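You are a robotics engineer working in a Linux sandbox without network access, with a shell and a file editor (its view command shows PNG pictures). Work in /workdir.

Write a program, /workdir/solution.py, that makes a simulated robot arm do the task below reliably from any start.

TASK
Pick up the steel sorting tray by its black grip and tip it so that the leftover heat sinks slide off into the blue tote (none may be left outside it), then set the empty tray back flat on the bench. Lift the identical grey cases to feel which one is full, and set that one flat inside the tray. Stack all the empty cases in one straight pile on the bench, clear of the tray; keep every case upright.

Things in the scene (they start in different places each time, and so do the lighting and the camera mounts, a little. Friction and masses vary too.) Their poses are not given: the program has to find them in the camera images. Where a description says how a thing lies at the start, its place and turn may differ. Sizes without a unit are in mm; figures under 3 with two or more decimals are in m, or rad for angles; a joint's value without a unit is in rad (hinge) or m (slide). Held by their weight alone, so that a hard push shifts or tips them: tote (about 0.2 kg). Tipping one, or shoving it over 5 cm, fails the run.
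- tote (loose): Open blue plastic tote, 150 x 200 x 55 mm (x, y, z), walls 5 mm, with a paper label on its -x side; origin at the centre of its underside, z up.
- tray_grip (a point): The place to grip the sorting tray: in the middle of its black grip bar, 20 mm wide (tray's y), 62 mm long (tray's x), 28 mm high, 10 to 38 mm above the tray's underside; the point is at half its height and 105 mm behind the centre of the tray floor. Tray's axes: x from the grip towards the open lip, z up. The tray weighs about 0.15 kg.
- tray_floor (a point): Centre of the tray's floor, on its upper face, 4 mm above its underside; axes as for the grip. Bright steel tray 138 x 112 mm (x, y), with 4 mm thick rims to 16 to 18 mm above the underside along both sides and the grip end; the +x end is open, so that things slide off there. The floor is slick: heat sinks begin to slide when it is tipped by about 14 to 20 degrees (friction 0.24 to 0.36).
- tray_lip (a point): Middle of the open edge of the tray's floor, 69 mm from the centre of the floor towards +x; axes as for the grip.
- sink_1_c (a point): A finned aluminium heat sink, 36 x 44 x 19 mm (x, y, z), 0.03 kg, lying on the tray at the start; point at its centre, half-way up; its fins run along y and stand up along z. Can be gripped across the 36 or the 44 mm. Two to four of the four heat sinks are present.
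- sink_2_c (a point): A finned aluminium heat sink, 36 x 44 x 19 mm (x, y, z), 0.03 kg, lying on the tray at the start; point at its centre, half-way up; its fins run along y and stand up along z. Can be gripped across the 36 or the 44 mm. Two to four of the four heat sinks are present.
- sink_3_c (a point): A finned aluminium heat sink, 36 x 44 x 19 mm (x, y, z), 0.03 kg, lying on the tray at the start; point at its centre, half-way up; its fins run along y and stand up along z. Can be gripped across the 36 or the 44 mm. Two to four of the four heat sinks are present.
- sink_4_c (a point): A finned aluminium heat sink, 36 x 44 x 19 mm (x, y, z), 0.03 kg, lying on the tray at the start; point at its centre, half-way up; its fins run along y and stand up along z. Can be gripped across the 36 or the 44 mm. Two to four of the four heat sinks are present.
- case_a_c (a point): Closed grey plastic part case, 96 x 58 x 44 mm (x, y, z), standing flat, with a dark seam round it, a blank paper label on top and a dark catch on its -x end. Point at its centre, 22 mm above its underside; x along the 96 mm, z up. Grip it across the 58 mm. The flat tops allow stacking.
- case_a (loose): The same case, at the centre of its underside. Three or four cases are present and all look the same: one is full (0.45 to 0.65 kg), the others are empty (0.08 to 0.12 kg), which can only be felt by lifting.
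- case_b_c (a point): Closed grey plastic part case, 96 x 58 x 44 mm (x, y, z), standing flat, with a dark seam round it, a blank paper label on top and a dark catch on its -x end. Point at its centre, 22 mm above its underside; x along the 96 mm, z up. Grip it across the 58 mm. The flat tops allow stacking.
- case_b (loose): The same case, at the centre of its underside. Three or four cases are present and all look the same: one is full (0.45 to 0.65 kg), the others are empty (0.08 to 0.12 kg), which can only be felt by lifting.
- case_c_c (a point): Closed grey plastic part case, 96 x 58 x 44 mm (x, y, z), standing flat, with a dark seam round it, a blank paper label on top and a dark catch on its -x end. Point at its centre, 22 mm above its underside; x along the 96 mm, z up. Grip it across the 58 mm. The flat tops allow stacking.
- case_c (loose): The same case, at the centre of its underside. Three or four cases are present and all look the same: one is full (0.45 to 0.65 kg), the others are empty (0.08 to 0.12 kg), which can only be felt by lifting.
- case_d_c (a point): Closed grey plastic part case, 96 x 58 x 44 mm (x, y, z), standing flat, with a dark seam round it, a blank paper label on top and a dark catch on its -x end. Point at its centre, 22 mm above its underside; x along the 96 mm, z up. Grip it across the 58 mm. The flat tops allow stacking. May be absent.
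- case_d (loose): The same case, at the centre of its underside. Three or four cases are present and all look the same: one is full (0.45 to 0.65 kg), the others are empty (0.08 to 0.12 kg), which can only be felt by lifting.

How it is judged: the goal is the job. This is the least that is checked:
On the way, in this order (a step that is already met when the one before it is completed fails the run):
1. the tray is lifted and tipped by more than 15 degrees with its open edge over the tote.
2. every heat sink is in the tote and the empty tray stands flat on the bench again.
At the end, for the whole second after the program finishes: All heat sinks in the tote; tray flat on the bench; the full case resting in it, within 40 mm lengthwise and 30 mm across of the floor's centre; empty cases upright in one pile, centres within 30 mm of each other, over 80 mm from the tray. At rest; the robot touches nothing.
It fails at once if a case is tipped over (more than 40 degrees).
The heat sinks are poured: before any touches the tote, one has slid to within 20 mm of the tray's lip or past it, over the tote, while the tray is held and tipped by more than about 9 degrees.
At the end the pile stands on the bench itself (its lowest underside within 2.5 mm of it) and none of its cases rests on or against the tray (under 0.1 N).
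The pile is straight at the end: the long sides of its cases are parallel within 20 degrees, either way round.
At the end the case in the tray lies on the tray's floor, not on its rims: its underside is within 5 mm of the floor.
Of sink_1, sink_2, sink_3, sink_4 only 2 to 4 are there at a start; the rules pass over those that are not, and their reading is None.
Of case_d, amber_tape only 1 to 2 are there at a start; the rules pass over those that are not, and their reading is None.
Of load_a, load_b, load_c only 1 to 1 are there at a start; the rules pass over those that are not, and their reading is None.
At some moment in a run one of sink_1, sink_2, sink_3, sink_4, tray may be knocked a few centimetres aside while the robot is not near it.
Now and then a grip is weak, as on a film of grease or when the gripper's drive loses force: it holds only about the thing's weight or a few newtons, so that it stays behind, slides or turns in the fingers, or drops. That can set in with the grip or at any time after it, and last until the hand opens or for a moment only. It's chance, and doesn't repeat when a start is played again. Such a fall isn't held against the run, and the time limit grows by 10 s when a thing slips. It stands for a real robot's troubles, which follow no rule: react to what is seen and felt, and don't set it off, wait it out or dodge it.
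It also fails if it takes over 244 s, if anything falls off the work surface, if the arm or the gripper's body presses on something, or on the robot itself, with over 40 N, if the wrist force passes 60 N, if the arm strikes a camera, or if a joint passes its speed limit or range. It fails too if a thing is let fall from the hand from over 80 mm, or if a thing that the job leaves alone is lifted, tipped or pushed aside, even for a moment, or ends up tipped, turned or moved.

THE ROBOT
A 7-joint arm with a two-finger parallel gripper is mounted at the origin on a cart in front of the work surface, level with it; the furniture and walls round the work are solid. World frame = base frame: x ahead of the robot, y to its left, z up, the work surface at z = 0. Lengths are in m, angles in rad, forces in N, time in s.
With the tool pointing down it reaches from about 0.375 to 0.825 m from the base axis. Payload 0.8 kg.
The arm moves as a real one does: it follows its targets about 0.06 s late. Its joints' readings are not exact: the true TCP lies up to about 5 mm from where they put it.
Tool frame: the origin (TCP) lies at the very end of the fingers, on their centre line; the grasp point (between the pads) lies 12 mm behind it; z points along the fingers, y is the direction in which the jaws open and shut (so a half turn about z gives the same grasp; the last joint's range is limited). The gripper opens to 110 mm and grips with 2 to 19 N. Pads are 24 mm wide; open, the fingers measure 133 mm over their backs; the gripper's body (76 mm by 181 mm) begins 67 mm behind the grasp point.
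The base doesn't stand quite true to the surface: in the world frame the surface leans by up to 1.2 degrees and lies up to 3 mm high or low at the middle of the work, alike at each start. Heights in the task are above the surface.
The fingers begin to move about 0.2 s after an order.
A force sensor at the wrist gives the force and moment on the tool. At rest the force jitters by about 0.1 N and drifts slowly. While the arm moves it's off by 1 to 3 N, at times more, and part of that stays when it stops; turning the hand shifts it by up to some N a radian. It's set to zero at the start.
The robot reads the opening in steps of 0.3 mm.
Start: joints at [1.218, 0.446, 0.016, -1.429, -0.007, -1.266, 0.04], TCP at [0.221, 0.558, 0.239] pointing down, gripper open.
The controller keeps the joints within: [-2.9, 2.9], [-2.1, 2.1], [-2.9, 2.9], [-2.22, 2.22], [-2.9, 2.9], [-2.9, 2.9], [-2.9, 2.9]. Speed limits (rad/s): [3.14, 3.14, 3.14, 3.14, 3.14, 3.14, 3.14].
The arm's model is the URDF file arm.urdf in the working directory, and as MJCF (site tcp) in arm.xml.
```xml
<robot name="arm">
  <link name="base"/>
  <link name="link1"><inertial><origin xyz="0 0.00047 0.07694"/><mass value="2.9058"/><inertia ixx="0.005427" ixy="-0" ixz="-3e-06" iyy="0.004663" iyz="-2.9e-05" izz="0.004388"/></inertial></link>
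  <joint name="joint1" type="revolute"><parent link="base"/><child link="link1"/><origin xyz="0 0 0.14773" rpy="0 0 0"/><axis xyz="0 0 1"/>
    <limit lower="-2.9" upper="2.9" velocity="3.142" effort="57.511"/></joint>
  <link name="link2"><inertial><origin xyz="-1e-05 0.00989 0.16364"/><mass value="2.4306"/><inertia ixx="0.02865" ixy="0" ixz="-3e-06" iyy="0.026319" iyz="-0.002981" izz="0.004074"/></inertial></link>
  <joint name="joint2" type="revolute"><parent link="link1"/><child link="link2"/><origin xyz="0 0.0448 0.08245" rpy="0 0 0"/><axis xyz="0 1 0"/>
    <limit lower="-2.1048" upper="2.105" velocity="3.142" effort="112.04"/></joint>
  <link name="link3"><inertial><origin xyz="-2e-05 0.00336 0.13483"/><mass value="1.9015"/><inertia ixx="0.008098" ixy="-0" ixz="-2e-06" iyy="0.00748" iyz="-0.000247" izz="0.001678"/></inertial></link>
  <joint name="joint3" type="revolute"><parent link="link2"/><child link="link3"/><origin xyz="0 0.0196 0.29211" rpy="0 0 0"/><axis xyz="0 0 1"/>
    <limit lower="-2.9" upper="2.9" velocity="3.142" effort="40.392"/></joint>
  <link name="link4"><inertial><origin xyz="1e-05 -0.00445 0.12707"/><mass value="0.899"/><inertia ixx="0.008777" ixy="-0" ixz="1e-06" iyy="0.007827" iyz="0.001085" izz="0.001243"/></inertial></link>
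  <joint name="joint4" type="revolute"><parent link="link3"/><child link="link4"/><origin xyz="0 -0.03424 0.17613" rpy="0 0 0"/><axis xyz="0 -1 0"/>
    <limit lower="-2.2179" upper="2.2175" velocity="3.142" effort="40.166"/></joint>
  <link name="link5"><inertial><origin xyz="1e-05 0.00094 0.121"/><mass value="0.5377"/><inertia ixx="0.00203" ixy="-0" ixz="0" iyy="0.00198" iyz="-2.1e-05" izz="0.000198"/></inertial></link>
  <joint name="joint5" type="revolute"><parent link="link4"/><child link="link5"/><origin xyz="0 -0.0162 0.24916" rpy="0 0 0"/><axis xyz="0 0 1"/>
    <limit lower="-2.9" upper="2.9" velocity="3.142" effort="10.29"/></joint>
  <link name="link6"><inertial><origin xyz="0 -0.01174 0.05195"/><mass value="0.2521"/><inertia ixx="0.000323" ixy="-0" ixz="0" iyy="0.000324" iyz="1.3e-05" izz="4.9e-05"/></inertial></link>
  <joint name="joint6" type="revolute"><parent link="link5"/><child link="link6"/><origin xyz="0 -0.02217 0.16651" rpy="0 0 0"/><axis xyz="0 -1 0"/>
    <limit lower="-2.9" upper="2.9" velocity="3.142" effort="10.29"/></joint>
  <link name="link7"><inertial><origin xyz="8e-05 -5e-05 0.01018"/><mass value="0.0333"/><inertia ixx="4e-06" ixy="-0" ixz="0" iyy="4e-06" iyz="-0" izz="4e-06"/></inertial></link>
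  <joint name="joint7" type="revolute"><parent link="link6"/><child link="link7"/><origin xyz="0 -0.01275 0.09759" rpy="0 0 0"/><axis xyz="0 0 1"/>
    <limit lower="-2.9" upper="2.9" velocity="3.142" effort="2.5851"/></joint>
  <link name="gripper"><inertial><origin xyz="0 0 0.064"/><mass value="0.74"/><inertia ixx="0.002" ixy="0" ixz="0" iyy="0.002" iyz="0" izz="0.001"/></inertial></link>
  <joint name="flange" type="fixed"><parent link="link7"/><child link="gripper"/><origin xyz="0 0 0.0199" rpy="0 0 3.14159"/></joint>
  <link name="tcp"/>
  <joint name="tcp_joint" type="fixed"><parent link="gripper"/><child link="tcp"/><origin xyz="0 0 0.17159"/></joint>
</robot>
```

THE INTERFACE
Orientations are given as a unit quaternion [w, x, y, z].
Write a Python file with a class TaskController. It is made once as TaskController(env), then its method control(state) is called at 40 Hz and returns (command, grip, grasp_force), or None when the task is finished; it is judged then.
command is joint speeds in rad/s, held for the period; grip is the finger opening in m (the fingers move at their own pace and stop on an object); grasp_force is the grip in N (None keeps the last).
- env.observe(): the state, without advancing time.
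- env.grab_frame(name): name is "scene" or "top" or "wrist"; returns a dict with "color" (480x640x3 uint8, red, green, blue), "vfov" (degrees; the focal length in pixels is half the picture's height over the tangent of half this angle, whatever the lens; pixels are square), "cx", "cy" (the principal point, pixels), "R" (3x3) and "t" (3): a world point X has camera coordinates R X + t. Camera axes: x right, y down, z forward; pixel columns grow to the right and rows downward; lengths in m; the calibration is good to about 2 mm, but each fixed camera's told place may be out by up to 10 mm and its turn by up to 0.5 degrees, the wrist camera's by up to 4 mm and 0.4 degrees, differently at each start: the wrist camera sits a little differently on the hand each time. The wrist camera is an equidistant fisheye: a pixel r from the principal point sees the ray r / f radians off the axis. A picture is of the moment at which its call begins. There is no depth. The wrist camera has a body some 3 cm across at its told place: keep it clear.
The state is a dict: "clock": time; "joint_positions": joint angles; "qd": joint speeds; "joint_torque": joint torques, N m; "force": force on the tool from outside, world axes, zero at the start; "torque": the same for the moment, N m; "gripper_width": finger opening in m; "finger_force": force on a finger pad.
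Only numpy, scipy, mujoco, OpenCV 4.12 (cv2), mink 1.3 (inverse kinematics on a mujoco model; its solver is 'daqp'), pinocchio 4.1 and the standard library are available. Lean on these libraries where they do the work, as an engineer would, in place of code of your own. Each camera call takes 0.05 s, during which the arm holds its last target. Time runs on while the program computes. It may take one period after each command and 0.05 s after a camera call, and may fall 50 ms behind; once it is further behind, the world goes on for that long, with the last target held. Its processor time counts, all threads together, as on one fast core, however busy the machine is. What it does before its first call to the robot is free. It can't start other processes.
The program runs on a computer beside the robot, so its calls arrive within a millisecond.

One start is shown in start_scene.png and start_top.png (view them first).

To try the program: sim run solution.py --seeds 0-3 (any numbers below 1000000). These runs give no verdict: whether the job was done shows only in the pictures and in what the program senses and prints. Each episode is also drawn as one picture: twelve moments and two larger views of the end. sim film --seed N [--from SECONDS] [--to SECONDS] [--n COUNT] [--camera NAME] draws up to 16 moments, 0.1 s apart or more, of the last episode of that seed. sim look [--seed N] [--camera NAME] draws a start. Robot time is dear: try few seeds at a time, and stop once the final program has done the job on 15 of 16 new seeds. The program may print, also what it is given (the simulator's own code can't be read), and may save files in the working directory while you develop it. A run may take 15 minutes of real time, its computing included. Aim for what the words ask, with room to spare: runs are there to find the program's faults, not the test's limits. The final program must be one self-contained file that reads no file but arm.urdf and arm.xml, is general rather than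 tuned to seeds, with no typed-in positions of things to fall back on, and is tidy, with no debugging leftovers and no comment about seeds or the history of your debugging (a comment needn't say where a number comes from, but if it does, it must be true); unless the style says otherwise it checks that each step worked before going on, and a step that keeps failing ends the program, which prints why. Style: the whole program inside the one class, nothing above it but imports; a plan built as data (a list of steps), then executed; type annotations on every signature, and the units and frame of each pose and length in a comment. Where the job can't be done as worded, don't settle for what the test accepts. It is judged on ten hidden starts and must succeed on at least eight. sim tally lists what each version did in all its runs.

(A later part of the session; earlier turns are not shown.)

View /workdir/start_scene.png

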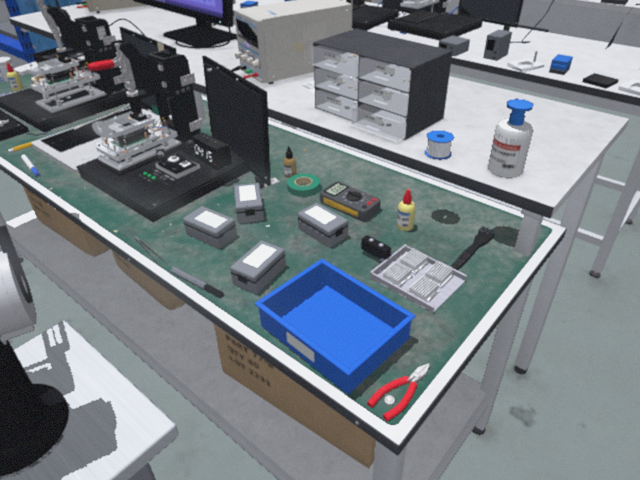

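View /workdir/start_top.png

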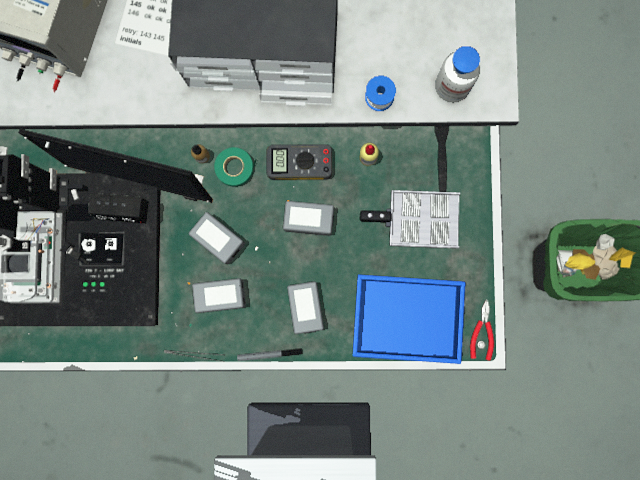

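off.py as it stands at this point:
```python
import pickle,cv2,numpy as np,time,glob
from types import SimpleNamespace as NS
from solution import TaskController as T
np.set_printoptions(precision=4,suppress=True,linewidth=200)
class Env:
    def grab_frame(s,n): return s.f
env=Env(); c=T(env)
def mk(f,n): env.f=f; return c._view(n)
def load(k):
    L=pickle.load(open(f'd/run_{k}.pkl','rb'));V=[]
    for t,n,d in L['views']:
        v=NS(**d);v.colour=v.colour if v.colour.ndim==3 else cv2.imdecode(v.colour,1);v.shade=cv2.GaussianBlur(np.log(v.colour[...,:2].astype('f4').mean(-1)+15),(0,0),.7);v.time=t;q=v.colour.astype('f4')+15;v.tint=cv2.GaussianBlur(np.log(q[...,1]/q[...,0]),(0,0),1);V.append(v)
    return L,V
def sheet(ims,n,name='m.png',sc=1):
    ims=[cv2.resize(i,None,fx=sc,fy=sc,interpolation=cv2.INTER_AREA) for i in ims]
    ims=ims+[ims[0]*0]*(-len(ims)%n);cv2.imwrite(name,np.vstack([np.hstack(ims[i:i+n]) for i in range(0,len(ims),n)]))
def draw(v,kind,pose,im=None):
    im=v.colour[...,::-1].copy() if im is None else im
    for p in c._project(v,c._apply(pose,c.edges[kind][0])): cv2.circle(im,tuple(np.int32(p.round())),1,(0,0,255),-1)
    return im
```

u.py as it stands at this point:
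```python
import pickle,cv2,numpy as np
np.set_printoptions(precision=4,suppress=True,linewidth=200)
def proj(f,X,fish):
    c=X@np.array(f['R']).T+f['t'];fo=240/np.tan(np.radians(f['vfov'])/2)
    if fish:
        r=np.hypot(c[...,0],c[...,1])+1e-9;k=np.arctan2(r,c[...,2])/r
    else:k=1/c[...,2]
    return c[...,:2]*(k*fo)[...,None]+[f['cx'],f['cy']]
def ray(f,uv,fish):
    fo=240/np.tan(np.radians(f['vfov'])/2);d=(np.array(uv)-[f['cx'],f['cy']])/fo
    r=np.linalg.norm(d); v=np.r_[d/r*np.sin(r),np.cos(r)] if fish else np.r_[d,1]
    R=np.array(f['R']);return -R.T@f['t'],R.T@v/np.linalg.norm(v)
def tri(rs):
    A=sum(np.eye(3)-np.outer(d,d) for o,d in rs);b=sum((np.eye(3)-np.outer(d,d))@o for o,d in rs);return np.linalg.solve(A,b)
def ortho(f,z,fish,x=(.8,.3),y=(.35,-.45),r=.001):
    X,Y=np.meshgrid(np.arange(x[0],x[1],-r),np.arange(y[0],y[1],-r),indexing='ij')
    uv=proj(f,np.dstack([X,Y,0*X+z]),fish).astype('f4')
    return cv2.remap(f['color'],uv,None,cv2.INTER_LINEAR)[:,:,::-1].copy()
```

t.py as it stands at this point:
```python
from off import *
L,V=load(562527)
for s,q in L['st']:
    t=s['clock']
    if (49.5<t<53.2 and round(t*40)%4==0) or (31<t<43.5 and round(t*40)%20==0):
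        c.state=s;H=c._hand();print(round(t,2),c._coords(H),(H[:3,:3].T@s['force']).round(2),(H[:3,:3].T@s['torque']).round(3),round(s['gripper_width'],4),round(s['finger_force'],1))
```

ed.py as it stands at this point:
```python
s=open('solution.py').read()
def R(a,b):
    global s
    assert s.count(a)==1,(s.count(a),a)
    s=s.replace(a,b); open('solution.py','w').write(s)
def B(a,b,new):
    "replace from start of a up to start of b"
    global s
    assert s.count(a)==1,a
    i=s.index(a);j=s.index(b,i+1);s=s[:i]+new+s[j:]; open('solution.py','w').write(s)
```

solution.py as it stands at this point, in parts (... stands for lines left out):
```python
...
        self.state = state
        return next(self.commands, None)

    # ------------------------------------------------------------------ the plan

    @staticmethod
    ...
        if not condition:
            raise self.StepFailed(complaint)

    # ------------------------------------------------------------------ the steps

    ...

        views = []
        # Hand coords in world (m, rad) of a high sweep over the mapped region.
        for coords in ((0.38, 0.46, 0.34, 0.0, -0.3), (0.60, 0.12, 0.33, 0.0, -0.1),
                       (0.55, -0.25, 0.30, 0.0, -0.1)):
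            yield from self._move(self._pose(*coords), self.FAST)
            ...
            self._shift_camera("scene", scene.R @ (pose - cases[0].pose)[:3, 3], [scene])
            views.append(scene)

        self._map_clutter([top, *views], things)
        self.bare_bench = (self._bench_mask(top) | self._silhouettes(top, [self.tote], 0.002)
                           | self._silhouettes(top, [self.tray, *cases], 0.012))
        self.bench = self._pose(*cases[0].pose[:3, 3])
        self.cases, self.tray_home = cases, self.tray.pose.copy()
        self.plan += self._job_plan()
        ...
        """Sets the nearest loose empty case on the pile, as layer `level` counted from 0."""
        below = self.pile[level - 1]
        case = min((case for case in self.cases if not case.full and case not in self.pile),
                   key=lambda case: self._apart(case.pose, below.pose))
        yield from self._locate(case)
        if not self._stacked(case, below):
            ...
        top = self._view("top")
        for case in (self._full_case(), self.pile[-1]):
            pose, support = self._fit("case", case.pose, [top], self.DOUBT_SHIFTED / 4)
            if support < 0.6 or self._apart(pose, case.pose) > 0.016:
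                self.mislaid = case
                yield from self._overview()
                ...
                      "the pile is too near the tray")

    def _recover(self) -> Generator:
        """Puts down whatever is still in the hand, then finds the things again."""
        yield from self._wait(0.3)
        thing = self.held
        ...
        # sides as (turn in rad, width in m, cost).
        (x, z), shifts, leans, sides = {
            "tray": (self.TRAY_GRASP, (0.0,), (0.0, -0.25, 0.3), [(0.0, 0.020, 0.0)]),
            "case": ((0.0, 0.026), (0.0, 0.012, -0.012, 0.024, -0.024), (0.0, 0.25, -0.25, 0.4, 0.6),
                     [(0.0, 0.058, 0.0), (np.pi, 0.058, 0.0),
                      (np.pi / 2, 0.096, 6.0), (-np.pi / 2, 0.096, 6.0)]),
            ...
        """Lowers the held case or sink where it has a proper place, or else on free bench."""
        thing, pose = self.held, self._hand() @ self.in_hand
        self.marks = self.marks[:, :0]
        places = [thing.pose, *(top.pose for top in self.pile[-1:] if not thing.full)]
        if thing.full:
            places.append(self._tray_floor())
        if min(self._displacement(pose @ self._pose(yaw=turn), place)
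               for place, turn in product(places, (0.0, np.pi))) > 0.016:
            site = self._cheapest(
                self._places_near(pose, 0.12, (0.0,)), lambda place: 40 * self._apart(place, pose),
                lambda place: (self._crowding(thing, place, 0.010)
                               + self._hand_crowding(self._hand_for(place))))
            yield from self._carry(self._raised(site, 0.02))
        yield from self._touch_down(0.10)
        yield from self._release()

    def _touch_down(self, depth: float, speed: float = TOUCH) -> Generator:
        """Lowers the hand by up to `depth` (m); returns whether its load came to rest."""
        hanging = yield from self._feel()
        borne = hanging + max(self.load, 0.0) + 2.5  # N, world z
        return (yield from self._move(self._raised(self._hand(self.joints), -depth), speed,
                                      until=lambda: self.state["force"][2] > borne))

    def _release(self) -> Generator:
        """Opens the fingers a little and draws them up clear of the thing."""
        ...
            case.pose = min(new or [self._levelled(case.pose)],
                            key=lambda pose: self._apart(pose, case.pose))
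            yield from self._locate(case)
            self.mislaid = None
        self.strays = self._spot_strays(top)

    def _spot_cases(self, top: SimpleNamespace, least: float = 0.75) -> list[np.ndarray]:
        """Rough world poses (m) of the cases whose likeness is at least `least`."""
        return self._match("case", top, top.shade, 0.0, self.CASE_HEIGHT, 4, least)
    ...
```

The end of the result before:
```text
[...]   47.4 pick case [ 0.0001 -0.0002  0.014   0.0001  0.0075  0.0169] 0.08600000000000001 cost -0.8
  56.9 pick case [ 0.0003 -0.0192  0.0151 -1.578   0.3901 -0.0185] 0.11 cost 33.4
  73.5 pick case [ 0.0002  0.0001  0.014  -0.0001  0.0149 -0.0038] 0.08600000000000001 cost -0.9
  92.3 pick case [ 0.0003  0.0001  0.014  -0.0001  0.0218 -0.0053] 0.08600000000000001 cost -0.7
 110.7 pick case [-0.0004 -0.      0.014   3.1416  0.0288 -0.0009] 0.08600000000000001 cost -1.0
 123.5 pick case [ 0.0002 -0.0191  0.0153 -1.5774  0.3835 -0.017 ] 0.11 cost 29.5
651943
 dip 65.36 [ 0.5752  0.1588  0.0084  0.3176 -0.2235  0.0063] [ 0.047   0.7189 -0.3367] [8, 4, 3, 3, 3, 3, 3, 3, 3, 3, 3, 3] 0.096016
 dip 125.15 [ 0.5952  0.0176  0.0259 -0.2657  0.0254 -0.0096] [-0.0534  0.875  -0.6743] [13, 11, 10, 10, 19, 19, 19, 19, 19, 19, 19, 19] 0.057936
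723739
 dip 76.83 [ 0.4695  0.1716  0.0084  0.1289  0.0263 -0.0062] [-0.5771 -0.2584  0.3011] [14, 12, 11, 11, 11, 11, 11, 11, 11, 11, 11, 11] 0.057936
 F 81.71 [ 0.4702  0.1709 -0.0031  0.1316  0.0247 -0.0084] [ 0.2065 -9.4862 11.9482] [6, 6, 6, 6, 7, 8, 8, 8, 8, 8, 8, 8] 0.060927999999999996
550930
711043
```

```bash
cd /workdir; cat > t.py <<'E'
from off import *
from u import tri
ims=[]
for key,i in ((651943,28),(723739,20),(550930,0),(711043,0)):
    L,V=load(key);D=c.clutter_distance=np.float64(L['clut']);P=L['fits'][i][5][0];c.bench=c._pose(z=P[2,3]);t=c.Thing('case',P)
    if i:
      for turn in (0,np.pi):
        for sh,lean in ((0,0),(.024,0),(-.024,0),(.012,.25),(-.012,-.25),(.024,.4),(.024,.6)):
            h=c._levelled(P)@c._pose(0,0,.026,turn)@c._pose(sh,pitch=lean)@c._pose(z=-.012)
            c.joints=np.array([.2,.4,0,-1.5,0,-1.2,0])
            print(round(turn),sh,lean,[round(c._shortfall(c._apply(c._raised(h,r),c._surface([b])),.012,None)) for b in c._hand_boxes(.074) for r in (0,.045)],round(c._twist(h),2),c._reachable(h))
    h=((D<0)*np.arange(1,D.shape[2]+1)).max(2)[::-1,::-1]
    ims.append(cv2.resize(cv2.applyColorMap(np.uint8(h*4),cv2.COLORMAP_TURBO),None,fx=4,fy=4,interpolation=0))
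sheet(ims,2)
E
python t.py
```

View /workdir/m.png

```text
0 0 0 [28, 43, 0, 0, 105, 106, 0, 0, 0, 0] -1.52 True
0 0.024 0 [49, 66, 0, 0, 91, 91, 0, 0, 0, 0] -1.49 True
0 -0.024 0 [0, 0, 0, 0, 152, 158, 0, 0, 4, 3] -1.56 True
0 0.012 0.25 [54, 73, 0, 0, 82, 83, 0, 0, 0, 0] -1.51 True
0 -0.012 -0.25 [1, 3, 0, 0, 167, 173, 0, 0, 98, 80] -1.54 True
0 0.024 0.4 [37, 52, 0, 0, 59, 58, 0, 0, 0, 0] -1.49 True
0 0.024 0.6 [24, 55, 0, 0, 46, 25, 0, 0, 0, 0] -1.5 True
3 0 0 [0, 0, 28, 43, 105, 106, 178, 178, 0, 0] 1.62 True
3 0.024 0 [0, 0, 0, 0, 152, 158, 181, 181, 4, 3] 1.58 True
3 -0.024 0 [0, 0, 49, 66, 91, 91, 107, 107, 0, 0] 1.66 True
3 0.012 0.25 [0, 0, 1, 3, 167, 173, 256, 241, 98, 80] 1.6 True
3 -0.012 -0.25 [0, 0, 54, 73, 82, 83, 1, 1, 0, 0] 1.63 True
3 0.024 0.4 [0, 0, 2, 27, 156, 174, 480, 448, 158, 120] 1.59 True
3 0.024 0.6 [0, 0, 14, 83, 187, 190, 500, 497, 287, 262] 1.59 True
0 0 0 [0, 0, 0, 0, 102, 109, 91, 91, 0, 0] -0.37 True
0 0.024 0 [0, 0, 0, 0, 173, 181, 1, 1, 108, 88] -0.36 True
0 -0.024 0 [0, 0, 0, 0, 82, 89, 92, 92, 0, 0] -0.39 True
0 0.012 0.25 [0, 0, 0, 0, 186, 192, 0, 0, 113, 88] -0.37 True
0 -0.012 -0.25 [0, 0, 0, 0, 67, 71, 28, 28, 0, 0] -0.38 True
0 0.024 0.4 [93, 89, 0, 0, 152, 156, 47, 48, 112, 107] -0.36 True
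0 0.024 0.6 [160, 148, 0, 0, 149, 147, 66, 195, 108, 108] -0.36 True
3 0 0 [0, 0, 0, 0, 102, 109, 0, 0, 0, 0] 2.77 False
3 0.024 0 [0, 0, 0, 0, 82, 89, 0, 0, 0, 0] 2.76 False
3 -0.024 0 [0, 0, 0, 0, 173, 181, 0, 0, 108, 88] 2.78 False
3 0.012 0.25 [0, 0, 0, 0, 67, 71, 0, 0, 0, 0] 2.76 False
3 -0.012 -0.25 [0, 0, 0, 0, 186, 192, 0, 0, 113, 88] 2.78 False
3 0.024 0.4 [0, 0, 0, 0, 13, 26, 0, 0, 0, 0] 2.76 False
3 0.024 0.6 [0, 0, 0, 0, 24, 0, 0, 0, 0, 0] 2.76 False
```

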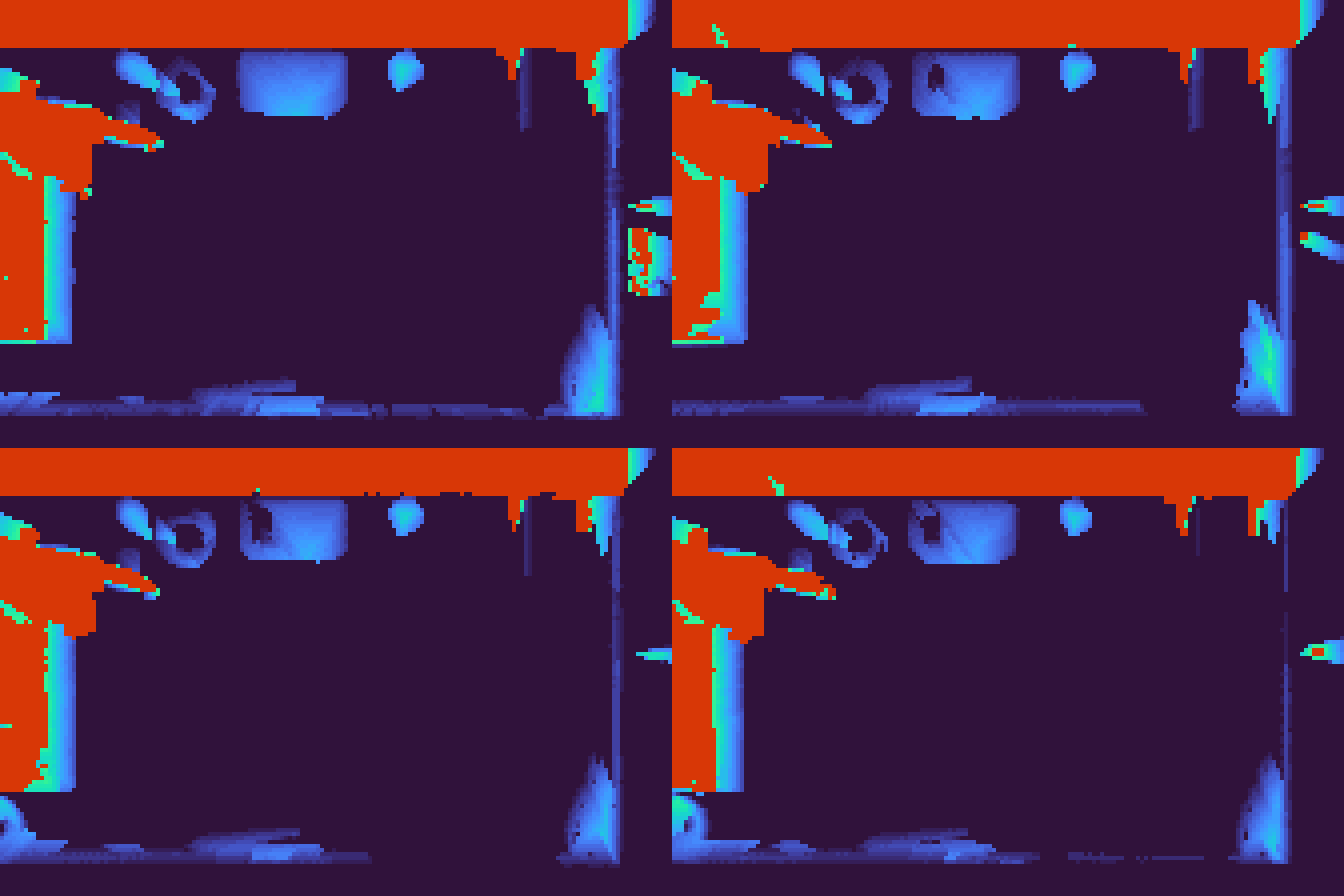

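```bash
cd /workdir; python - <<'E'
from ed import *
B('''        for coords in ((0.38, 0.46''','''        self._map_clutter([top''','''        for coords in ((0.38, 0.46, 0.35, 0.6, -0.2), (0.56, 0.34, 0.35, 1.5, 0.0),
                       (0.60, 0.12, 0.35, 0.0, -0.1), (0.55, -0.25, 0.35, 0.0, -0.1)):
            yield from self._travel(self._pose(*coords))
            views.append((yield from self._wrist_view()))

        # One case, measured from close by, brings the fixed cameras into line with the hand.
        landmark = min(cases, key=lambda case: self._apart(case.pose, self.tote.pose))
        spotted = landmark.pose[:3, 3].copy()
        views += yield from self._align_wrist_camera(landmark)
        shift = landmark.pose[:3, 3] - spotted  # error of the top camera, world, m
        for thing in things:
            if thing is not landmark:
                thing.pose[:3, 3] += shift
        self._shift_camera("top", -top.R @ shift, [top])
        pose, support = self._fit("case", landmark.pose, [scene], self.DOUBT_SHIFTED)
        self._require(support > 0.5, "the scene camera does not show the case")
        self._shift_camera("scene", scene.R @ (pose - landmark.pose)[:3, 3], [scene])

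''')
R("self._map_clutter([top, *views]","self._map_clutter([top, scene, *views]")
R("self._pose(*cases[0].pose[:3, 3])","self._pose(*landmark.pose[:3, 3])")
R("(0.0, 0.25, -0.25, 0.4, 0.6)","(0.0, 0.25, -0.25, 0.4, -0.4, 0.6)")
B('''        places = [thing.pose, *(top''','''    def _touch_down''','''        if thing.full:
            places = [thing.pose, self._tray_floor()]
        else:
            places = [thing.pose, *(self._raised(top.pose, self.CASE_HEIGHT) for top in self.pile[-1:])]
        site = next((place for place, turn in product(places, (0.0, np.pi))
                     if self._displacement(pose @ self._pose(yaw=turn), place) < 0.016), None)
        if site is None:
            site = self._cheapest(
                self._places_near(pose, 0.12, (0.0,)), lambda place: 40 * self._apart(place, pose),
                lambda place: (self._crowding(thing, place, 0.010)
                               + self._hand_crowding(self._hand_for(place))))
            if self._apart(site, pose) > 0.005:
                yield from self._carry(self._raised(site, 0.02))
        drop = (self._hand() @ self.in_hand - site)[2, 3]  # m
        if drop > 0.002:
            yield from self._touch_down(drop + 0.006, 2 * self.TOUCH)
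        yield from self._release()

''')
B('''        """Puts down whatever is still''','''    # --------''','''        """Puts down whatever is still in the hand and finds again what may have moved."""
        yield from self._wait(0.3)
        thing = self.held
        if self._grip_lost():
            yield from self._release()
            self.mislaid = thing if thing in self.cases else None
        elif thing is self.tray:
            yield from self._rescue_tray()
        elif thing is not None:
            yield from self._put_aside()
            if thing in self.cases:
                return
        yield from self._overview() if self.cases else self._park()

''')
R('''            self.mislaid = None
''','''            self.mislaid = None
            if self.pile and 0.06 < self._apart(case.pose, self.pile[-1].pose) < 0.15:
                yield from self._locate(self.pile[-1])  # The falling case may have struck it.
''')
R("key=lambda case: self._apart(case.pose, below.pose))","key=lambda case: (self._on_bench(case), self._apart(case.pose, below.pose)))")
R("if support < 0.6 or self._apart(pose, case.pose) > 0.016","if support < 0.45 or self._apart(pose, case.pose) > 0.012")
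E
awk 'length>100' solution.py | wc -l; cat -n solution.py | sed -n 1,520p | cut -c3-
```

```bash
cd /workdir; cat -n solution.py | sed -n 521,900p | cut -c3-; awk 'length>100 {print NR": "$0}' solution.py
```

```text
26
   1	from __future__ import annotations
   2	
   3	from functools import cache
   4	from itertools import product
   5	from types import SimpleNamespace
   6	from typing import Any, Callable, Generator, Sequence
   7	
   8	import cv2
   9	import mink
  10	import mujoco
  11	import numpy as np
  12	from scipy import ndimage
  13	from scipy.optimize import differential_evolution, least_squares
  14	from scipy.spatial.transform import Rotation
  15	
  16	
  17	class TaskController:
  18	    """Pours the heat sinks into the tote, sets the full case in the tray, piles the empty ones.
  19	
  20	    Units: m, rad, N and s throughout. Frames:
  21	      world  the robot's base frame; everything is in it unless a comment names another frame.
  22	      thing  origin at the centre of a thing's underside, x along its length (for the tray,
  23	             towards the lip), z up.
  24	      hand   origin at the TCP, x towards the wrist camera, y along the jaws, z from the
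  25	             fingertips to the wrist, so that a hand pointing down is level.
  26	    A "pose" is a 4 x 4 matrix; "coords" are the same as (x, y, z, yaw, pitch, roll).
  27	    Methods that take robot time are generators which yield one command per control period.
  28	
  29	    The empty tray is heavier at its grip: set down flat and let go, it rocks back about 9 degrees
  30	    on to the end of the grip. It lies flat again once the full case is in it.
  31	    """
  32	
  33	    class StepFailed(Exception):
  34	        """A step did not have the effect it should have had."""
  35	
  36	    class Thing:
  37	        """What is known of one loose thing."""
  38	
  39	        def __init__(self, kind: str, pose: np.ndarray) -> None:
  40	            self.kind = kind
  41	            self.pose = pose  # thing in world, m
  42	            self.full: bool | None = None  # for a case, once it has been weighed
  43	
  44	    PERIOD = 0.025  # s
  45	    GRIP_FORCE = 19.0  # N
  46	    MAX_OPENING = 0.110  # m between the pads
  47	    JOINT_SPEED = 2.2  # rad/s
  48	    FAST, CARRY, NEAR, TOUCH = 0.40, 0.14, 0.045, 0.012  # TCP speeds, m/s
  49	    APPROACH = 0.045  # m above a grasp at which the hand arrives and leaves
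  50	    GLANCE = 0.035  # m of carrying between looks at the load
  51	    BUMP_FORCE = 14.0  # N of unexpected force that stops a move
  52	    EMPTY_BELOW, FULL_ABOVE = 2.2, 3.3  # N, weight of a case
  53	    REACH = (0.39, 0.80)  # m from the base axis
  54	    ROOM = 0.012  # m, clearance that is sought round the hand and its load
  55	    PILE_GAP = 0.08  # m, least gap between the pile and any part of the tray
  56	
  57	    # Region that is mapped: lowest and highest corner in world, and cell size, m.
  58	    MAP_LOW, MAP_HIGH, CELL = np.array([0.28, -0.48, 0.005]), np.array([0.84, 0.36, 0.28]), 0.005
  59	
  60	    # Solid parts as boxes (x0, x1, y0, y1, z0, z1), thing frame, m.
  61	    CASE_HEIGHT, TOTE_HEIGHT, TRAY_FLOOR, TRAY_LIP = 0.044, 0.055, 0.004, 0.069
  62	    BOXES = {
  63	        "case": [(-0.048, 0.048, -0.029, 0.029, 0.0, CASE_HEIGHT)],
  64	        "tray": [(-0.069, TRAY_LIP, -0.056, 0.056, 0.0, 0.018),
  65	                 (-0.131, -0.070, -0.010, 0.010, 0.010, 0.038)],
  66	        "tote": [(-0.100, 0.100, -0.075, 0.075, 0.0, TOTE_HEIGHT)],
  67	        "sink": [(-0.022, 0.022, -0.018, 0.018, 0.0, 0.019)],
  68	    }
  69	    TRAY_GRASP = (-0.101, 0.025)  # (x, z) of the middle of the grip, tray frame, m
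  70	    TRAY_ROCK = 0.158  # rad by which the empty tray rocks back
  71	    PAD_DEPTH = 0.012  # z of the grasp point, hand frame, m
  72	    LABEL = (-0.0245, 0.0365, -0.0175, 0.0175)  # (x0, x1, y0, y1), case frame, m
  73	    RIVETS = (-0.1123, -0.0882)  # x of the bright rivets on the grip, tray frame, m
  74	
  75	    # Look from above: rectangles (x0, x1, y0, y1; thing frame, m) with their brightness.
  76	    PATTERNS = {
  77	        "case": [((-0.055, 0.055, -0.036, 0.036), 0.0), (BOXES["case"][0][:4], 0.5), (LABEL, 1.0)],
  78	        "tray": [((-0.079, 0.079, -0.066, 0.066), 0.0), ((-0.141, 0.0, -0.022, 0.022), 0.0),
  79	                 (BOXES["tray"][0][:4], 1.0), (BOXES["tray"][1][:4], -0.6)],
  80	        "sink": [((-0.027, 0.027, -0.023, 0.023), 0.0), (BOXES["sink"][0][:4], 1.0)],
  81	    }
  82	
  83	    # How far a pose may be from its guess: +- coords in the thing frame, m and rad.
  84	    DOUBT_FLAT = np.array([0.022, 0.022, 0.010, 0.12, 0.02, 0.02])
  85	    DOUBT_ROCKED = np.array([0.022, 0.022, 0.010, 0.12, 0.09, 0.02])
  86	    DOUBT_SHIFTED = np.array([0.030, 0.030, 0.001, 0.03, 0.01, 0.01])
  87	    DOUBT_FALLEN = np.array([0.025, 0.025, 0.050, 0.20, 0.60, 0.60])
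  88	    DOUBT_HELD = np.array([0.004, 0.003, 0.005, 0.03, 0.08, 0.02])
  89	    DOUBT_SLIPPED = np.array([0.020, 0.003, 0.028, 0.03, 0.80, 0.03])
  90	    DOUBT_KNOCKED = np.array([0.080, 0.080, 0.002, 0.40, 0.01, 0.01])
  91	
  92	    def __init__(self, env: Any) -> None:
  93	        self.env = env
  94	        self.model = mujoco.MjModel.from_xml_path("arm.xml")
  95	        self.arm = mink.Configuration(self.model)
  96	        self.reach_task = mink.FrameTask("tcp", "site", position_cost=1.0, orientation_cost=0.5)
  97	        self.posture_task = mink.PostureTask(self.model, cost=[0, 0, 0.004, 0, 0.002, 0, 0])
  98	        self.posture_task.set_target(np.zeros(7))
  99	        self.limits = [mink.ConfigurationLimit(self.model, min_distance_from_limits=0.04)]
 100	        self.edges = {kind: self._edge_model(kind) for kind in ("case", "tray")}
 101	
 102	        self.state: dict[str, Any] = {}
 103	        self.joints = np.zeros(7)  # commanded joint angles, rad
 104	        self.opening = self.MAX_OPENING  # commanded gap between the pads, m
 105	        self.held: TaskController.Thing | None = None
 106	        self.in_hand = np.eye(4)  # pose of the held thing, hand frame, m
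 107	        self.as_gripped = np.eye(4)  # the same at the moment the fingers closed
 108	        self.held_width = 0.0  # m between the pads when the grip closed
 109	        self.load = 0.0  # N, weight of the held thing
 110	        self.marks = np.zeros((2, 0, 2))  # wrist pixels on the bright and dark side of its markings
 111	
 112	        self.camera_shift = {"top": np.zeros(3), "scene": np.zeros(3),
 113	                             "wrist": np.zeros(3)}  # corrections, each camera's frame, m
 114	        self.bench = np.eye(4)  # a frame on the bench's surface, z along its normal; world, m
 115	        self.clutter_distance = np.zeros((0, 0, 0))  # m to the fixed things, per map cell
 116	        self.bare_bench = np.zeros((0, 0), bool)  # top camera pixels that show no fixed thing
 117	        self.tray = self.Thing("tray", np.eye(4))
 118	        self.tray_home = np.eye(4)  # where the tray stood at first; world, m
 119	        self.tote = self.Thing("tote", np.eye(4))
 120	        self.cases: list[TaskController.Thing] = []
 121	        self.pile: list[TaskController.Thing] = []
 122	        self.strays: list[TaskController.Thing] = []
 123	        self.mislaid: TaskController.Thing | None = None
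 124	        self.poured = False
 125	
 126	        self.plan = [self._step("survey the bench", self._survey, tries=2)]
 127	        self.commands = self._execute()
 128	
 129	    def control(self, state: dict[str, Any]) -> tuple[np.ndarray, float, float] | None:
 130	        self.state = state
 131	        return next(self.commands, None)
 132	
 133	    # ------------------------------------------------------------------ the plan
 134	
 135	    @staticmethod
 136	    def _step(name: str, action: Callable[..., Generator], *args: Any,
 137	              tries: int = 4) -> SimpleNamespace:
 138	        return SimpleNamespace(name=name, action=action, args=args, tries=tries)
 139	
 140	    def _job_plan(self) -> list[SimpleNamespace]:
 141	        """The steps that follow the survey. Each checks its result and can be repeated."""
 142	        return [
 143	            self._step("pour the heat sinks into the tote", self._empty_tray, tries=5),
 144	            self._step("gather spilt heat sinks", self._gather_strays, tries=5),
 145	            *[self._step(f"weigh case {number}", self._weigh, case)
 146	              for number, case in enumerate(self.cases, 1)],
 147	            self._step("set the full case in the tray", self._load_tray),
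 148	            self._step("start the pile", self._start_pile),
 149	            *[self._step(f"stack layer {level + 1}", self._stack, level)
 150	              for level in range(1, len(self.cases) - 1)],
 151	            self._step("inspect the result", self._inspect, tries=3),
 152	        ]
 153	
 154	    def _execute(self) -> Generator:
 155	        """Runs the plan; after a failure, frees the hand, looks again and repeats the step."""
 156	        self.joints = np.array(self.state["joint_positions"])
 157	        while self.plan:
 158	            step = self.plan.pop(0)
 159	            for attempt in range(step.tries):
 160	                try:
 161	                    if attempt:
 162	                        yield from self._recover()
 163	                    yield from step.action(*step.args)
 164	                    break
 165	                except self.StepFailed as failure:
 166	                    self._report(f"'{step.name}' failed: {failure}")
 167	            else:
 168	                self._report(f"giving up: '{step.name}' failed {step.tries} times")
 169	                return
 170	        self._report("job done")
 171	
 172	    def _report(self, message: str) -> None:
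 173	        print(f"[{self.state['clock']:5.1f} s] {message}")
 174	
 175	    def _require(self, condition: bool, complaint: str) -> None:
 176	        if not condition:
 177	            raise self.StepFailed(complaint)
 178	
 179	    # ------------------------------------------------------------------ the steps
 180	
 181	    def _survey(self) -> Generator:
 182	        """Finds the things, aligns the cameras, maps the clutter and plans the job."""
 183	        top, scene = self._view("top"), self._view("scene")
 184	        cases = [self.Thing("case", pose) for pose in self._spot_cases(top)]
 185	        self._require(len(cases) >= 3, f"only {len(cases)} cases are seen")
 186	        self.tray.pose, self.tote.pose = self._spot_tray(top), self._spot_tote(top)
 187	        cases.sort(key=lambda case: self._apart(case.pose, self.tray.pose))
 188	        things = [self.tray, self.tote, *cases]
 189	
 190	        views = []
 191	        # Hand coords in world (m, rad) of a high sweep over the mapped region.
 192	        for coords in ((0.38, 0.46, 0.35, 0.6, -0.2), (0.56, 0.34, 0.35, 1.5, 0.0),
 193	                       (0.60, 0.12, 0.35, 0.0, -0.1), (0.55, -0.25, 0.35, 0.0, -0.1)):
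 194	            yield from self._travel(self._pose(*coords))
 195	            views.append((yield from self._wrist_view()))
 196	
 197	        # One case, measured from close by, brings the fixed cameras into line with the hand.
 198	        landmark = min(cases, key=lambda case: self._apart(case.pose, self.tote.pose))
 199	        spotted = landmark.pose[:3, 3].copy()
 200	        views += yield from self._align_wrist_camera(landmark)
 201	        shift = landmark.pose[:3, 3] - spotted  # error of the top camera, world, m
 202	        for thing in things:
 203	            if thing is not landmark:
 204	                thing.pose[:3, 3] += shift
 205	        self._shift_camera("top", -top.R @ shift, [top])
 206	        pose, support = self._fit("case", landmark.pose, [scene], self.DOUBT_SHIFTED)
 207	        self._require(support > 0.5, "the scene camera does not show the case")
 208	        self._shift_camera("scene", scene.R @ (pose - landmark.pose)[:3, 3], [scene])
 209	
 210	        self._map_clutter([top, scene, *views], things)
 211	        self.bare_bench = (self._bench_mask(top) | self._silhouettes(top, [self.tote], 0.002)
 212	                           | self._silhouettes(top, [self.tray, *cases], 0.012))
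 213	        self.bench = self._pose(*landmark.pose[:3, 3])
 214	        self.cases, self.tray_home = cases, self.tray.pose.copy()
 215	        self.plan += self._job_plan()
 216	        self._report(f"found the tray, the tote and {len(cases)} cases")
 217	
 218	    def _empty_tray(self) -> Generator:
 219	        """Pours what is on the tray into the tote and leaves the tray flat on the bench."""
 220	        loaded = yield from self._examine_tray()
 221	        if loaded and self._tilt(self.tray.pose) < 0.04:  # Lying flat, it shows the bench's lean.
 222	            self.bench = self.tray.pose @ self._pose(yaw=-self._coords(self.tray.pose)[3])
 223	        if not loaded and not self.poured and self.strays:
 224	            yield from self._move_stray(self._tray_floor())
 225	            yield from self._examine_tray()
 226	        elif not loaded and self.poured and self._tray_on_bench():
 227	            return
 228	        yield from self._pick(self.tray)
 229	        if loaded or not self.poured:
 230	            yield from self._pour()
 231	        site = yield from self._tray_site()
 232	        yield from self._carry(self._raised(site, 0.02))
 233	        yield from self._set_down(site)
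 234	        loaded = yield from self._examine_tray()
 235	        self._require(not loaded, "heat sinks are still on the tray")
 236	        self._require(self._tray_on_bench(), "the tray does not rest on the bench")
 237	        if not self._on_bench(self.tray):
 238	            self._report("the empty tray was set down flat, but has rocked back on to its grip")
 239	
 240	    def _gather_strays(self) -> Generator:
 241	        """Moves every heat sink that lies on the bench into the tote."""
 242	        yield from self._overview()
 243	        if self.strays:
 244	            for _ in range(len(self.strays)):
 245	                if self.strays:
 246	                    yield from self._move_stray(self._free_place_in_tote())
 247	            yield from self._overview()
 248	        self._require(not self.strays, "a heat sink is still outside the tote")
 249	
 250	    def _weigh(self, case: Thing) -> Generator:
 251	        """Lifts a case, unless the full one is known. An empty one is put back."""
 252	        if any(other.full for other in self.cases):
 253	            return
 254	        yield from self._locate(case)
 255	        place = self._levelled(case.pose)
 256	        yield from self._pick(case)
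 257	        self._require(not self.EMPTY_BELOW < self.load < self.FULL_ABOVE,
 258	                      f"{self.load:.1f} N is neither an empty nor a full case")
 259	        case.full = self.load >= self.FULL_ABOVE
 260	        self._report(f"the case weighs {self.load:.1f} N: {'full' if case.full else 'empty'}")
 261	        if not case.full:
 262	            yield from self._set_down(place)
 263	
 264	    def _load_tray(self) -> Generator:
 265	        """Sets the full case on the middle of the tray's floor."""
 266	        case = self._full_case()
< truncated lines 268-283 >
... moves it if none stands in a good place."""
 283	        empties = [case for case in self.cases if not case.full]
 284	        base = min(empties, key=lambda case: self._pile_site_cost(case, case.pose))
 285	        yield from self._locate(base)
 286	        if self._pile_site_cost(base, base.pose) > 1.0 or not self._on_bench(base):
 287	            site = min(self._places_near(base.pose, 0.14, (0.0, 0.8, -0.8, 1.57)),
 288	                       key=lambda pose: self._pile_site_cost(base, pose))
 289	            yield from self._pick(base)
 290	            yield from self._deliver(site)
 291	            yield from self._locate(base)
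 292	        self._require(self._on_bench(base), "the lowest case is not flat on the bench")
 293	        self.pile = [base]
 294	
 295	    def _stack(self, level: int) -> Generator:
 296	        """Sets the nearest loose empty case on the pile, as layer `level` counted from 0."""
 297	        below = self.pile[level - 1]
 298	        case = min((case for case in self.cases if not case.full and case not in self.pile),
 299	                   key=lambda case: (self._on_bench(case), self._apart(case.pose, below.pose)))
 300	        yield from self._locate(case)
 301	        if not self._stacked(case, below):
 302	            yield from self._pick(case)
 303	            self._require(self.load < self.FULL_ABOVE, "a second case feels full")
 304	            yield from self._deliver(self._raised(self._levelled(below.pose), self.CASE_HEIGHT))
 305	            yield from self._locate(case)
 306	            self._require(self._stacked(case, below), "the case is not squarely on the pile")
 307	        self.pile.append(case)
 308	
 309	    def _inspect(self) -> Generator:
 310	        """Withdraws the arm and checks the whole scene, since things may have been knocked."""
 311	        yield from self._gather_strays()
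 312	        top = self._view("top")
 313	        for case in (self._full_case(), self.pile[-1]):
 314	            pose, support = self._fit("case", case.pose, [top], self.DOUBT_SHIFTED / 4)
 315	            if support < 0.45 or self._apart(pose, case.pose) > 0.012:
 316	                self.mislaid = case
 317	                yield from self._overview()
 318	                yield from self._load_tray()
 319	        self._require(all(map(self._stacked, self.pile[1:], self.pile)), "the pile has shifted")
 320	        self._require(self._gap_to_tray(self.pile[0].pose) > self.PILE_GAP,
 321	                      "the pile is too near the tray")
 322	
 323	    def _recover(self) -> Generator:
 324	        """Puts down whatever is still in the hand and finds again what may have moved."""
 325	        yield from self._wait(0.3)
 326	        thing = self.held
 327	        if self._grip_lost():
 328	            yield from self._release()
 329	            self.mislaid = thing if thing in self.cases else None
 330	        elif thing is self.tray:
 331	            yield from self._rescue_tray()
 332	        elif thing is not None:
 333	            yield from self._put_aside()
 334	            if thing in self.cases:
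 335	                return
 336	        yield from self._overview() if self.cases else self._park()
 337	
 338	    # ------------------------------------------------------------------ the tray and the sinks
 339	
 340	    def _over_tote(self, along: float, height: float, tip: float) -> np.ndarray:
 341	        """Tray pose in world with its lip at (along, 0, height) in the tote frame (m)."""
 342	        heading = self._coords(self.tote.pose)[3]
 343	        if self.tote.pose[:3, 0] @ self.tray.pose[:3, 0] < 0:
 344	            heading += np.pi
 345	        return (self._pose(*self.tote.pose[:3, 3], heading)
 346	                @ self._pose(along, 0.0, height, pitch=tip) @ self._pose(x=-self.TRAY_LIP))
 347	
 348	    def _pour(self) -> Generator:
 349	        """Tips the held tray over the tote, drawing it back so that the sinks spread out."""
 350	        clear = self.TOTE_HEIGHT + 0.024  # m, lip height at which the tray passes over the rim
 351	        yield from self._carry(self._over_tote(0.0, clear, -0.05))
 352	        # Lip along and above the tote's origin (m), tip (rad), speed (m/s), pause (s).
 353	        stages = ((0.000, 0.052, 0.21, 0.10, 0.0), (-0.020, 0.048, 0.56, 0.04, 0.5),
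 354	                  (-0.035, 0.070, 0.62, 0.06, 0.4), (-0.035, clear, 0.0, 0.15, 0.0))
 355	        for along, height, tip, speed, pause in stages:
 356	            self._check_hold()
 357	            yield from self._move(self._hand_for(self._over_tote(along, height, tip)), speed)
 358	            yield from self._wait(pause)
 359	            self.poured |= pause > 0
 360	
 361	    def _tray_site(self) -> Generator:
 362	        """Returns a free pose on the bench (world, m) for the held tray, near where it began."""
 363	        yield from self._wait(0.2)
 364	        self.strays = self._spot_strays(self._view("top"))
 365	        home = self.tray_home
 366	        return self._cheapest(self._places_near(home, 0.06, (0.0, 0.25, -0.25)), lambda pose: (
 367	            40 * self._apart(pose, home) + 3 * abs(pose[:3, 0] @ home[:3, 1])), lambda pose: (
 368	            self._crowding(self.tray, pose, 0.018) + self._hand_crowding(self._hand_for(pose), 0.034)))
 369	
 370	    def _rescue_tray(self) -> Generator:
 371	        """Brings a tray that swings in the fingers back to the bench, supported on the way."""
 372	        lip = (self._hand() @ self.in_hand @ self._pose(x=self.TRAY_LIP))[:3, 3]  # world, m
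 373	        self.in_hand, self.marks = self.as_gripped, self.marks[:, :0]
 374	        hand = self._hand()
 375	        if self._distance_to(self.tote, np.array([*lip[:2], self.TOTE_HEIGHT / 2])) < 0:
 376	            # The tote's rim levers the lip up; the tray then slides off it, leading side raised.
 377	            rest = self._over_tote(-0.035, self.TOTE_HEIGHT + 0.007, -0.07)
 378	            side = np.sign(rest[:3, 1] @ (self.tray_home - rest)[:3, 3])
 379	            yield from self._move(self._hand_for(rest @ self._pose(roll=0.08 * side)), self.NEAR,
 380	                                  until=self._pressing)
 381	            hand = self._hand()
 382	        site = self._hand_for((yield from self._tray_site()))
 383	        if self._apart(hand @ self.in_hand, self.tray.pose) < 0.01:  # It has not gone anywhere yet.
 384	            site = self._hand_for(self.tray.pose)
 385	        above = self._coords(site)
 386	        above[2], above[4:] = hand[2, 3], self._coords(hand)[4:]
 387	        yield from self._move(self._pose(*above), 0.08)
 388	        yield from self._move(self._raised(site, 0.008), self.NEAR, until=self._pressing)
 389	        yield from self._move(site, self.TOUCH, until=self._pressing)
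 390	        yield from self._release()
 391	
 392	    def _tray_floor(self) -> np.ndarray:
 393	        """World pose (m) of the middle of the tray's free floor when the tray lies flat."""
 394	        return self._on_surface(self.tray.pose) @ self._pose(x=0.002, z=self.TRAY_FLOOR)
 395	
 396	    def _examine_tray(self) -> Generator:
 397	        """Measures the tray's pose; returns whether the fins of any heat sink show on it."""
 398	        views = yield from self._locate(self.tray)
 399	        return max(self._fin_share(view) for view in views) > 0.25
 400	
 401	    def _fin_share(self, view: SimpleNamespace) -> float:
 402	        """Largest share of fine stripes in any sink-sized patch of the tray's floor."""
 403	        # Inside of the rims at about the height of the fins, tray frame, m.
 404	        grid = self._grid((-0.058, -0.044), (0.064, 0.044), 0.018, 0.0005)
 405	        patch = self._sample(view, view.colour[..., 0], self._apply(self.tray.pose, grid))
 406	        patch = np.log(cv2.GaussianBlur(patch, (0, 0), 1.0) + 10.0).astype(np.float32)
 407	        disc = cv2.getStructuringElement(cv2.MORPH_ELLIPSE, (13, 13))
 408	        ripple = (cv2.morphologyEx(patch, cv2.MORPH_CLOSE, disc)
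 409	                  - cv2.morphologyEx(patch, cv2.MORPH_OPEN, disc))
 410	        return float(ndimage.uniform_filter((ripple > 0.09) * 1.0, 56, mode="constant").max())
 411	
 412	    def _track_tray(self) -> float:
 413	        """Updates the pose of the tray, which is below the hand; returns how far it moved, m."""
 414	        views, before = [self._view("wrist"), self._view("scene")], self.tray.pose
 415	        if self.held is not None:  # Its edges must not be taken for the tray's.
 416	            load = self.Thing(self.held.kind, self._hand() @ self.in_hand)
 417	            for view in views:
 418	                view.shade[self._silhouettes(view, [load], 0.002)] = -100.0
 419	        searches = [(before, self.DOUBT_KNOCKED * scale) for scale in (0.1, 0.5, 1.0)]
 420	        pose, support = self._best_fit("tray", searches, views, 0.7)
 421	        self._require(support > (0.25 if self.held else 0.5), "the tray is not where it was left")
 422	        self.tray.pose = pose
 423	        return self._apart(pose, before)
 424	
 425	    def _move_stray(self, place: np.ndarray) -> Generator:
 426	        """Takes the most accessible stray sink to `place` (sink pose in world, m)."""
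 427	        sink = min(self.strays, key=lambda stray: self._grasp(stray).cost)
 428	        yield from self._travel(self._viewpoint(sink.pose, 0.0))
 429	        seen = self._spot_strays((yield from self._wrist_view()))
 430	        near = [stray for stray in seen if self._apart(stray.pose, sink.pose) < 0.07]
 431	        self._require(bool(near), "the stray heat sink is not seen from close by")
 432	        self.strays = near + [far for far in self.strays if self._apart(far.pose, sink.pose) >= 0.07]
 433	        sink = min(near, key=lambda stray: self._grasp(stray).cost)
 434	        yield from self._pick(sink)
 435	        self.strays.remove(sink)
 436	        yield from self._carry(self._raised(self._best_way_round(place), 0.055))
 437	        yield from self._touch_down(0.065, 2 * self.TOUCH)
 438	        yield from self._release()
 439	
 440	    def _free_place_in_tote(self) -> np.ndarray:
 441	        """Pose in world (m) on the tote's floor, away from its walls, that shows the most blue."""
 442	        top = self._view("top")
 443	        grid = self._apply(self.tote.pose, self._grid((-0.09, -0.065), (0.09, 0.065), 0.005, 0.002))
 444	        free = np.pad(self._sample(top, self._blue_mask(top), grid), 1)
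 445	        room = ndimage.distance_transform_edt(free)[1:-1, 1:-1]
 446	        inner = np.s_[15:-15, 22:-22]
 447	        return self._pose(*grid[inner].reshape(-1, 3)[room[inner].argmax()],
 448	                          self._coords(self.tote.pose)[3])
 449	
 450	    # ------------------------------------------------------------------ judging poses
 451	
 452	    def _full_case(self) -> Thing:
 453	        full = [case for case in self.cases if case.full]
 454	        self._require(bool(full), "none of the cases feels full")
 455	        return full[0]
 456	
 457	    def _on_surface(self, pose: np.ndarray) -> np.ndarray:
 458	        """A world pose (m) laid flat on the bench."""
 459	        x, y, _, yaw = self._coords(np.linalg.inv(self.bench) @ pose)[:4]
 460	        return self.bench @ self._pose(x, y, 0.0, yaw)
 461	
 462	    def _on_bench(self, thing: Thing) -> bool:
 463	        """Whether a thing lies flat on the bench."""
 464	        relative = np.linalg.inv(self.bench) @ thing.pose
 465	        return self._tilt(relative) < 0.08 and relative[2, 3] < 0.012
 466	
 467	    def _tray_on_bench(self) -> bool:
 468	        """Whether the tray stands on the bench alone, flat or rocked back on to its grip."""
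 469	        heel = np.linalg.inv(self.bench) @ self.tray.pose @ self._pose(x=-self.TRAY_LIP)
 470	        _, _, z, _, pitch, roll = self._coords(heel)
 471	        return abs(z) < 0.006 and abs(roll) < 0.06 and -self.TRAY_ROCK - 0.04 < pitch < 0.04
 472	
 473	    def _tray_loaded(self) -> bool:
 474	        """Whether the tray, below the hand, lies flat with the full case on its floor's middle."""
 475	        self.tray.pose = self._on_surface(self.tray.pose)
 476	        self._track_tray()
 477	        self.tray.pose, _ = self._refine("tray", self.tray.pose, [self._view("wrist")], self.DOUBT_ROCKED)
 478	        relative = np.linalg.inv(self._tray_floor()) @ self._full_case().pose
 479	        return (self._on_bench(self.tray) and self._tilt(relative) < 0.09
 480	                and bool(np.all(np.abs(relative[:3, 3]) < [0.018, 0.018, 0.008])))
 481	
 482	    def _stacked(self, case: Thing, below: Thing) -> bool:
 483	        rise = case.pose[2, 3] - below.pose[2, 3]  # m
 484	        return (self._apart(case.pose, below.pose) < 0.010 and abs(rise - self.CASE_HEIGHT) < 0.012
 485	                and abs(case.pose[:3, 0] @ below.pose[:3, 1]) < 0.12 and self._tilt(case.pose) < 0.1)
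 486	
 487	    def _gap_to_tray(self, pose: np.ndarray) -> float:
 488	        """Gap (m) between the tray and a case at `pose` (world)."""
 489	        points = self._apply(pose, self._surface(self.BOXES["case"]))
 490	        return float(self._distance_to(self.tray, points).min())
 491	
 492	    def _pile_site_cost(self, base: Thing, pose: np.ndarray) -> float:
 493	        """Below 1 if a pile at `pose` (world, m) is well clear of the tray and easy to build."""
 494	        spare = self._gap_to_tray(pose) - self.PILE_GAP  # m
 495	        hand = self._apply(self._raised(pose, 0.015 + self.CASE_HEIGHT),
 496	                           self._surface(self._hand_boxes(0.08)[:3]))
 497	        return (self._crowding(base, pose, 0.010) + self._shortfall(hand, self.ROOM, base)
 498	                + 100 * max(0.0, 0.035 - spare) + 5 * max(0.0, 0.08 - spare)
 499	                + 2 * self._apart(pose, base.pose))
 500	
 501	    def _places_near(self, pose: np.ndarray, spread: float,
 502	                     turns: Sequence[float]) -> list[np.ndarray]:
 503	        """Reachable level poses on the bench within `spread` (m) of `pose`, all in world."""
 504	        x, y, _, yaw = self._coords(pose)[:4]
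 505	        steps = np.linspace(-spread, spread, 9)
 506	        return [self._on_surface(self._pose(x + dx, y + dy, 0.0, yaw + turn))
 507	                for dx, dy, turn in product(steps, steps, turns)
 508	                if x + dx > self.REACH[0] + 0.02 and np.hypot(x + dx, y + dy) < self.REACH[1]]
 509	
 510	    @staticmethod
 511	    def _cheapest(options: Sequence[Any], effort: Callable[[Any], float],
 512	                  trouble: Callable[[Any], float]) -> Any:
 513	        """The option with the least effort plus trouble; trouble is never negative, but slow."""
 514	        best, least = None, np.inf
 515	        for option in sorted(options, key=effort):
 516	            if effort(option) >= least:
 517	                break
 518	            cost = effort(option) + trouble(option)
 519	            if cost < least:
 520	                best, least = option, cost
```

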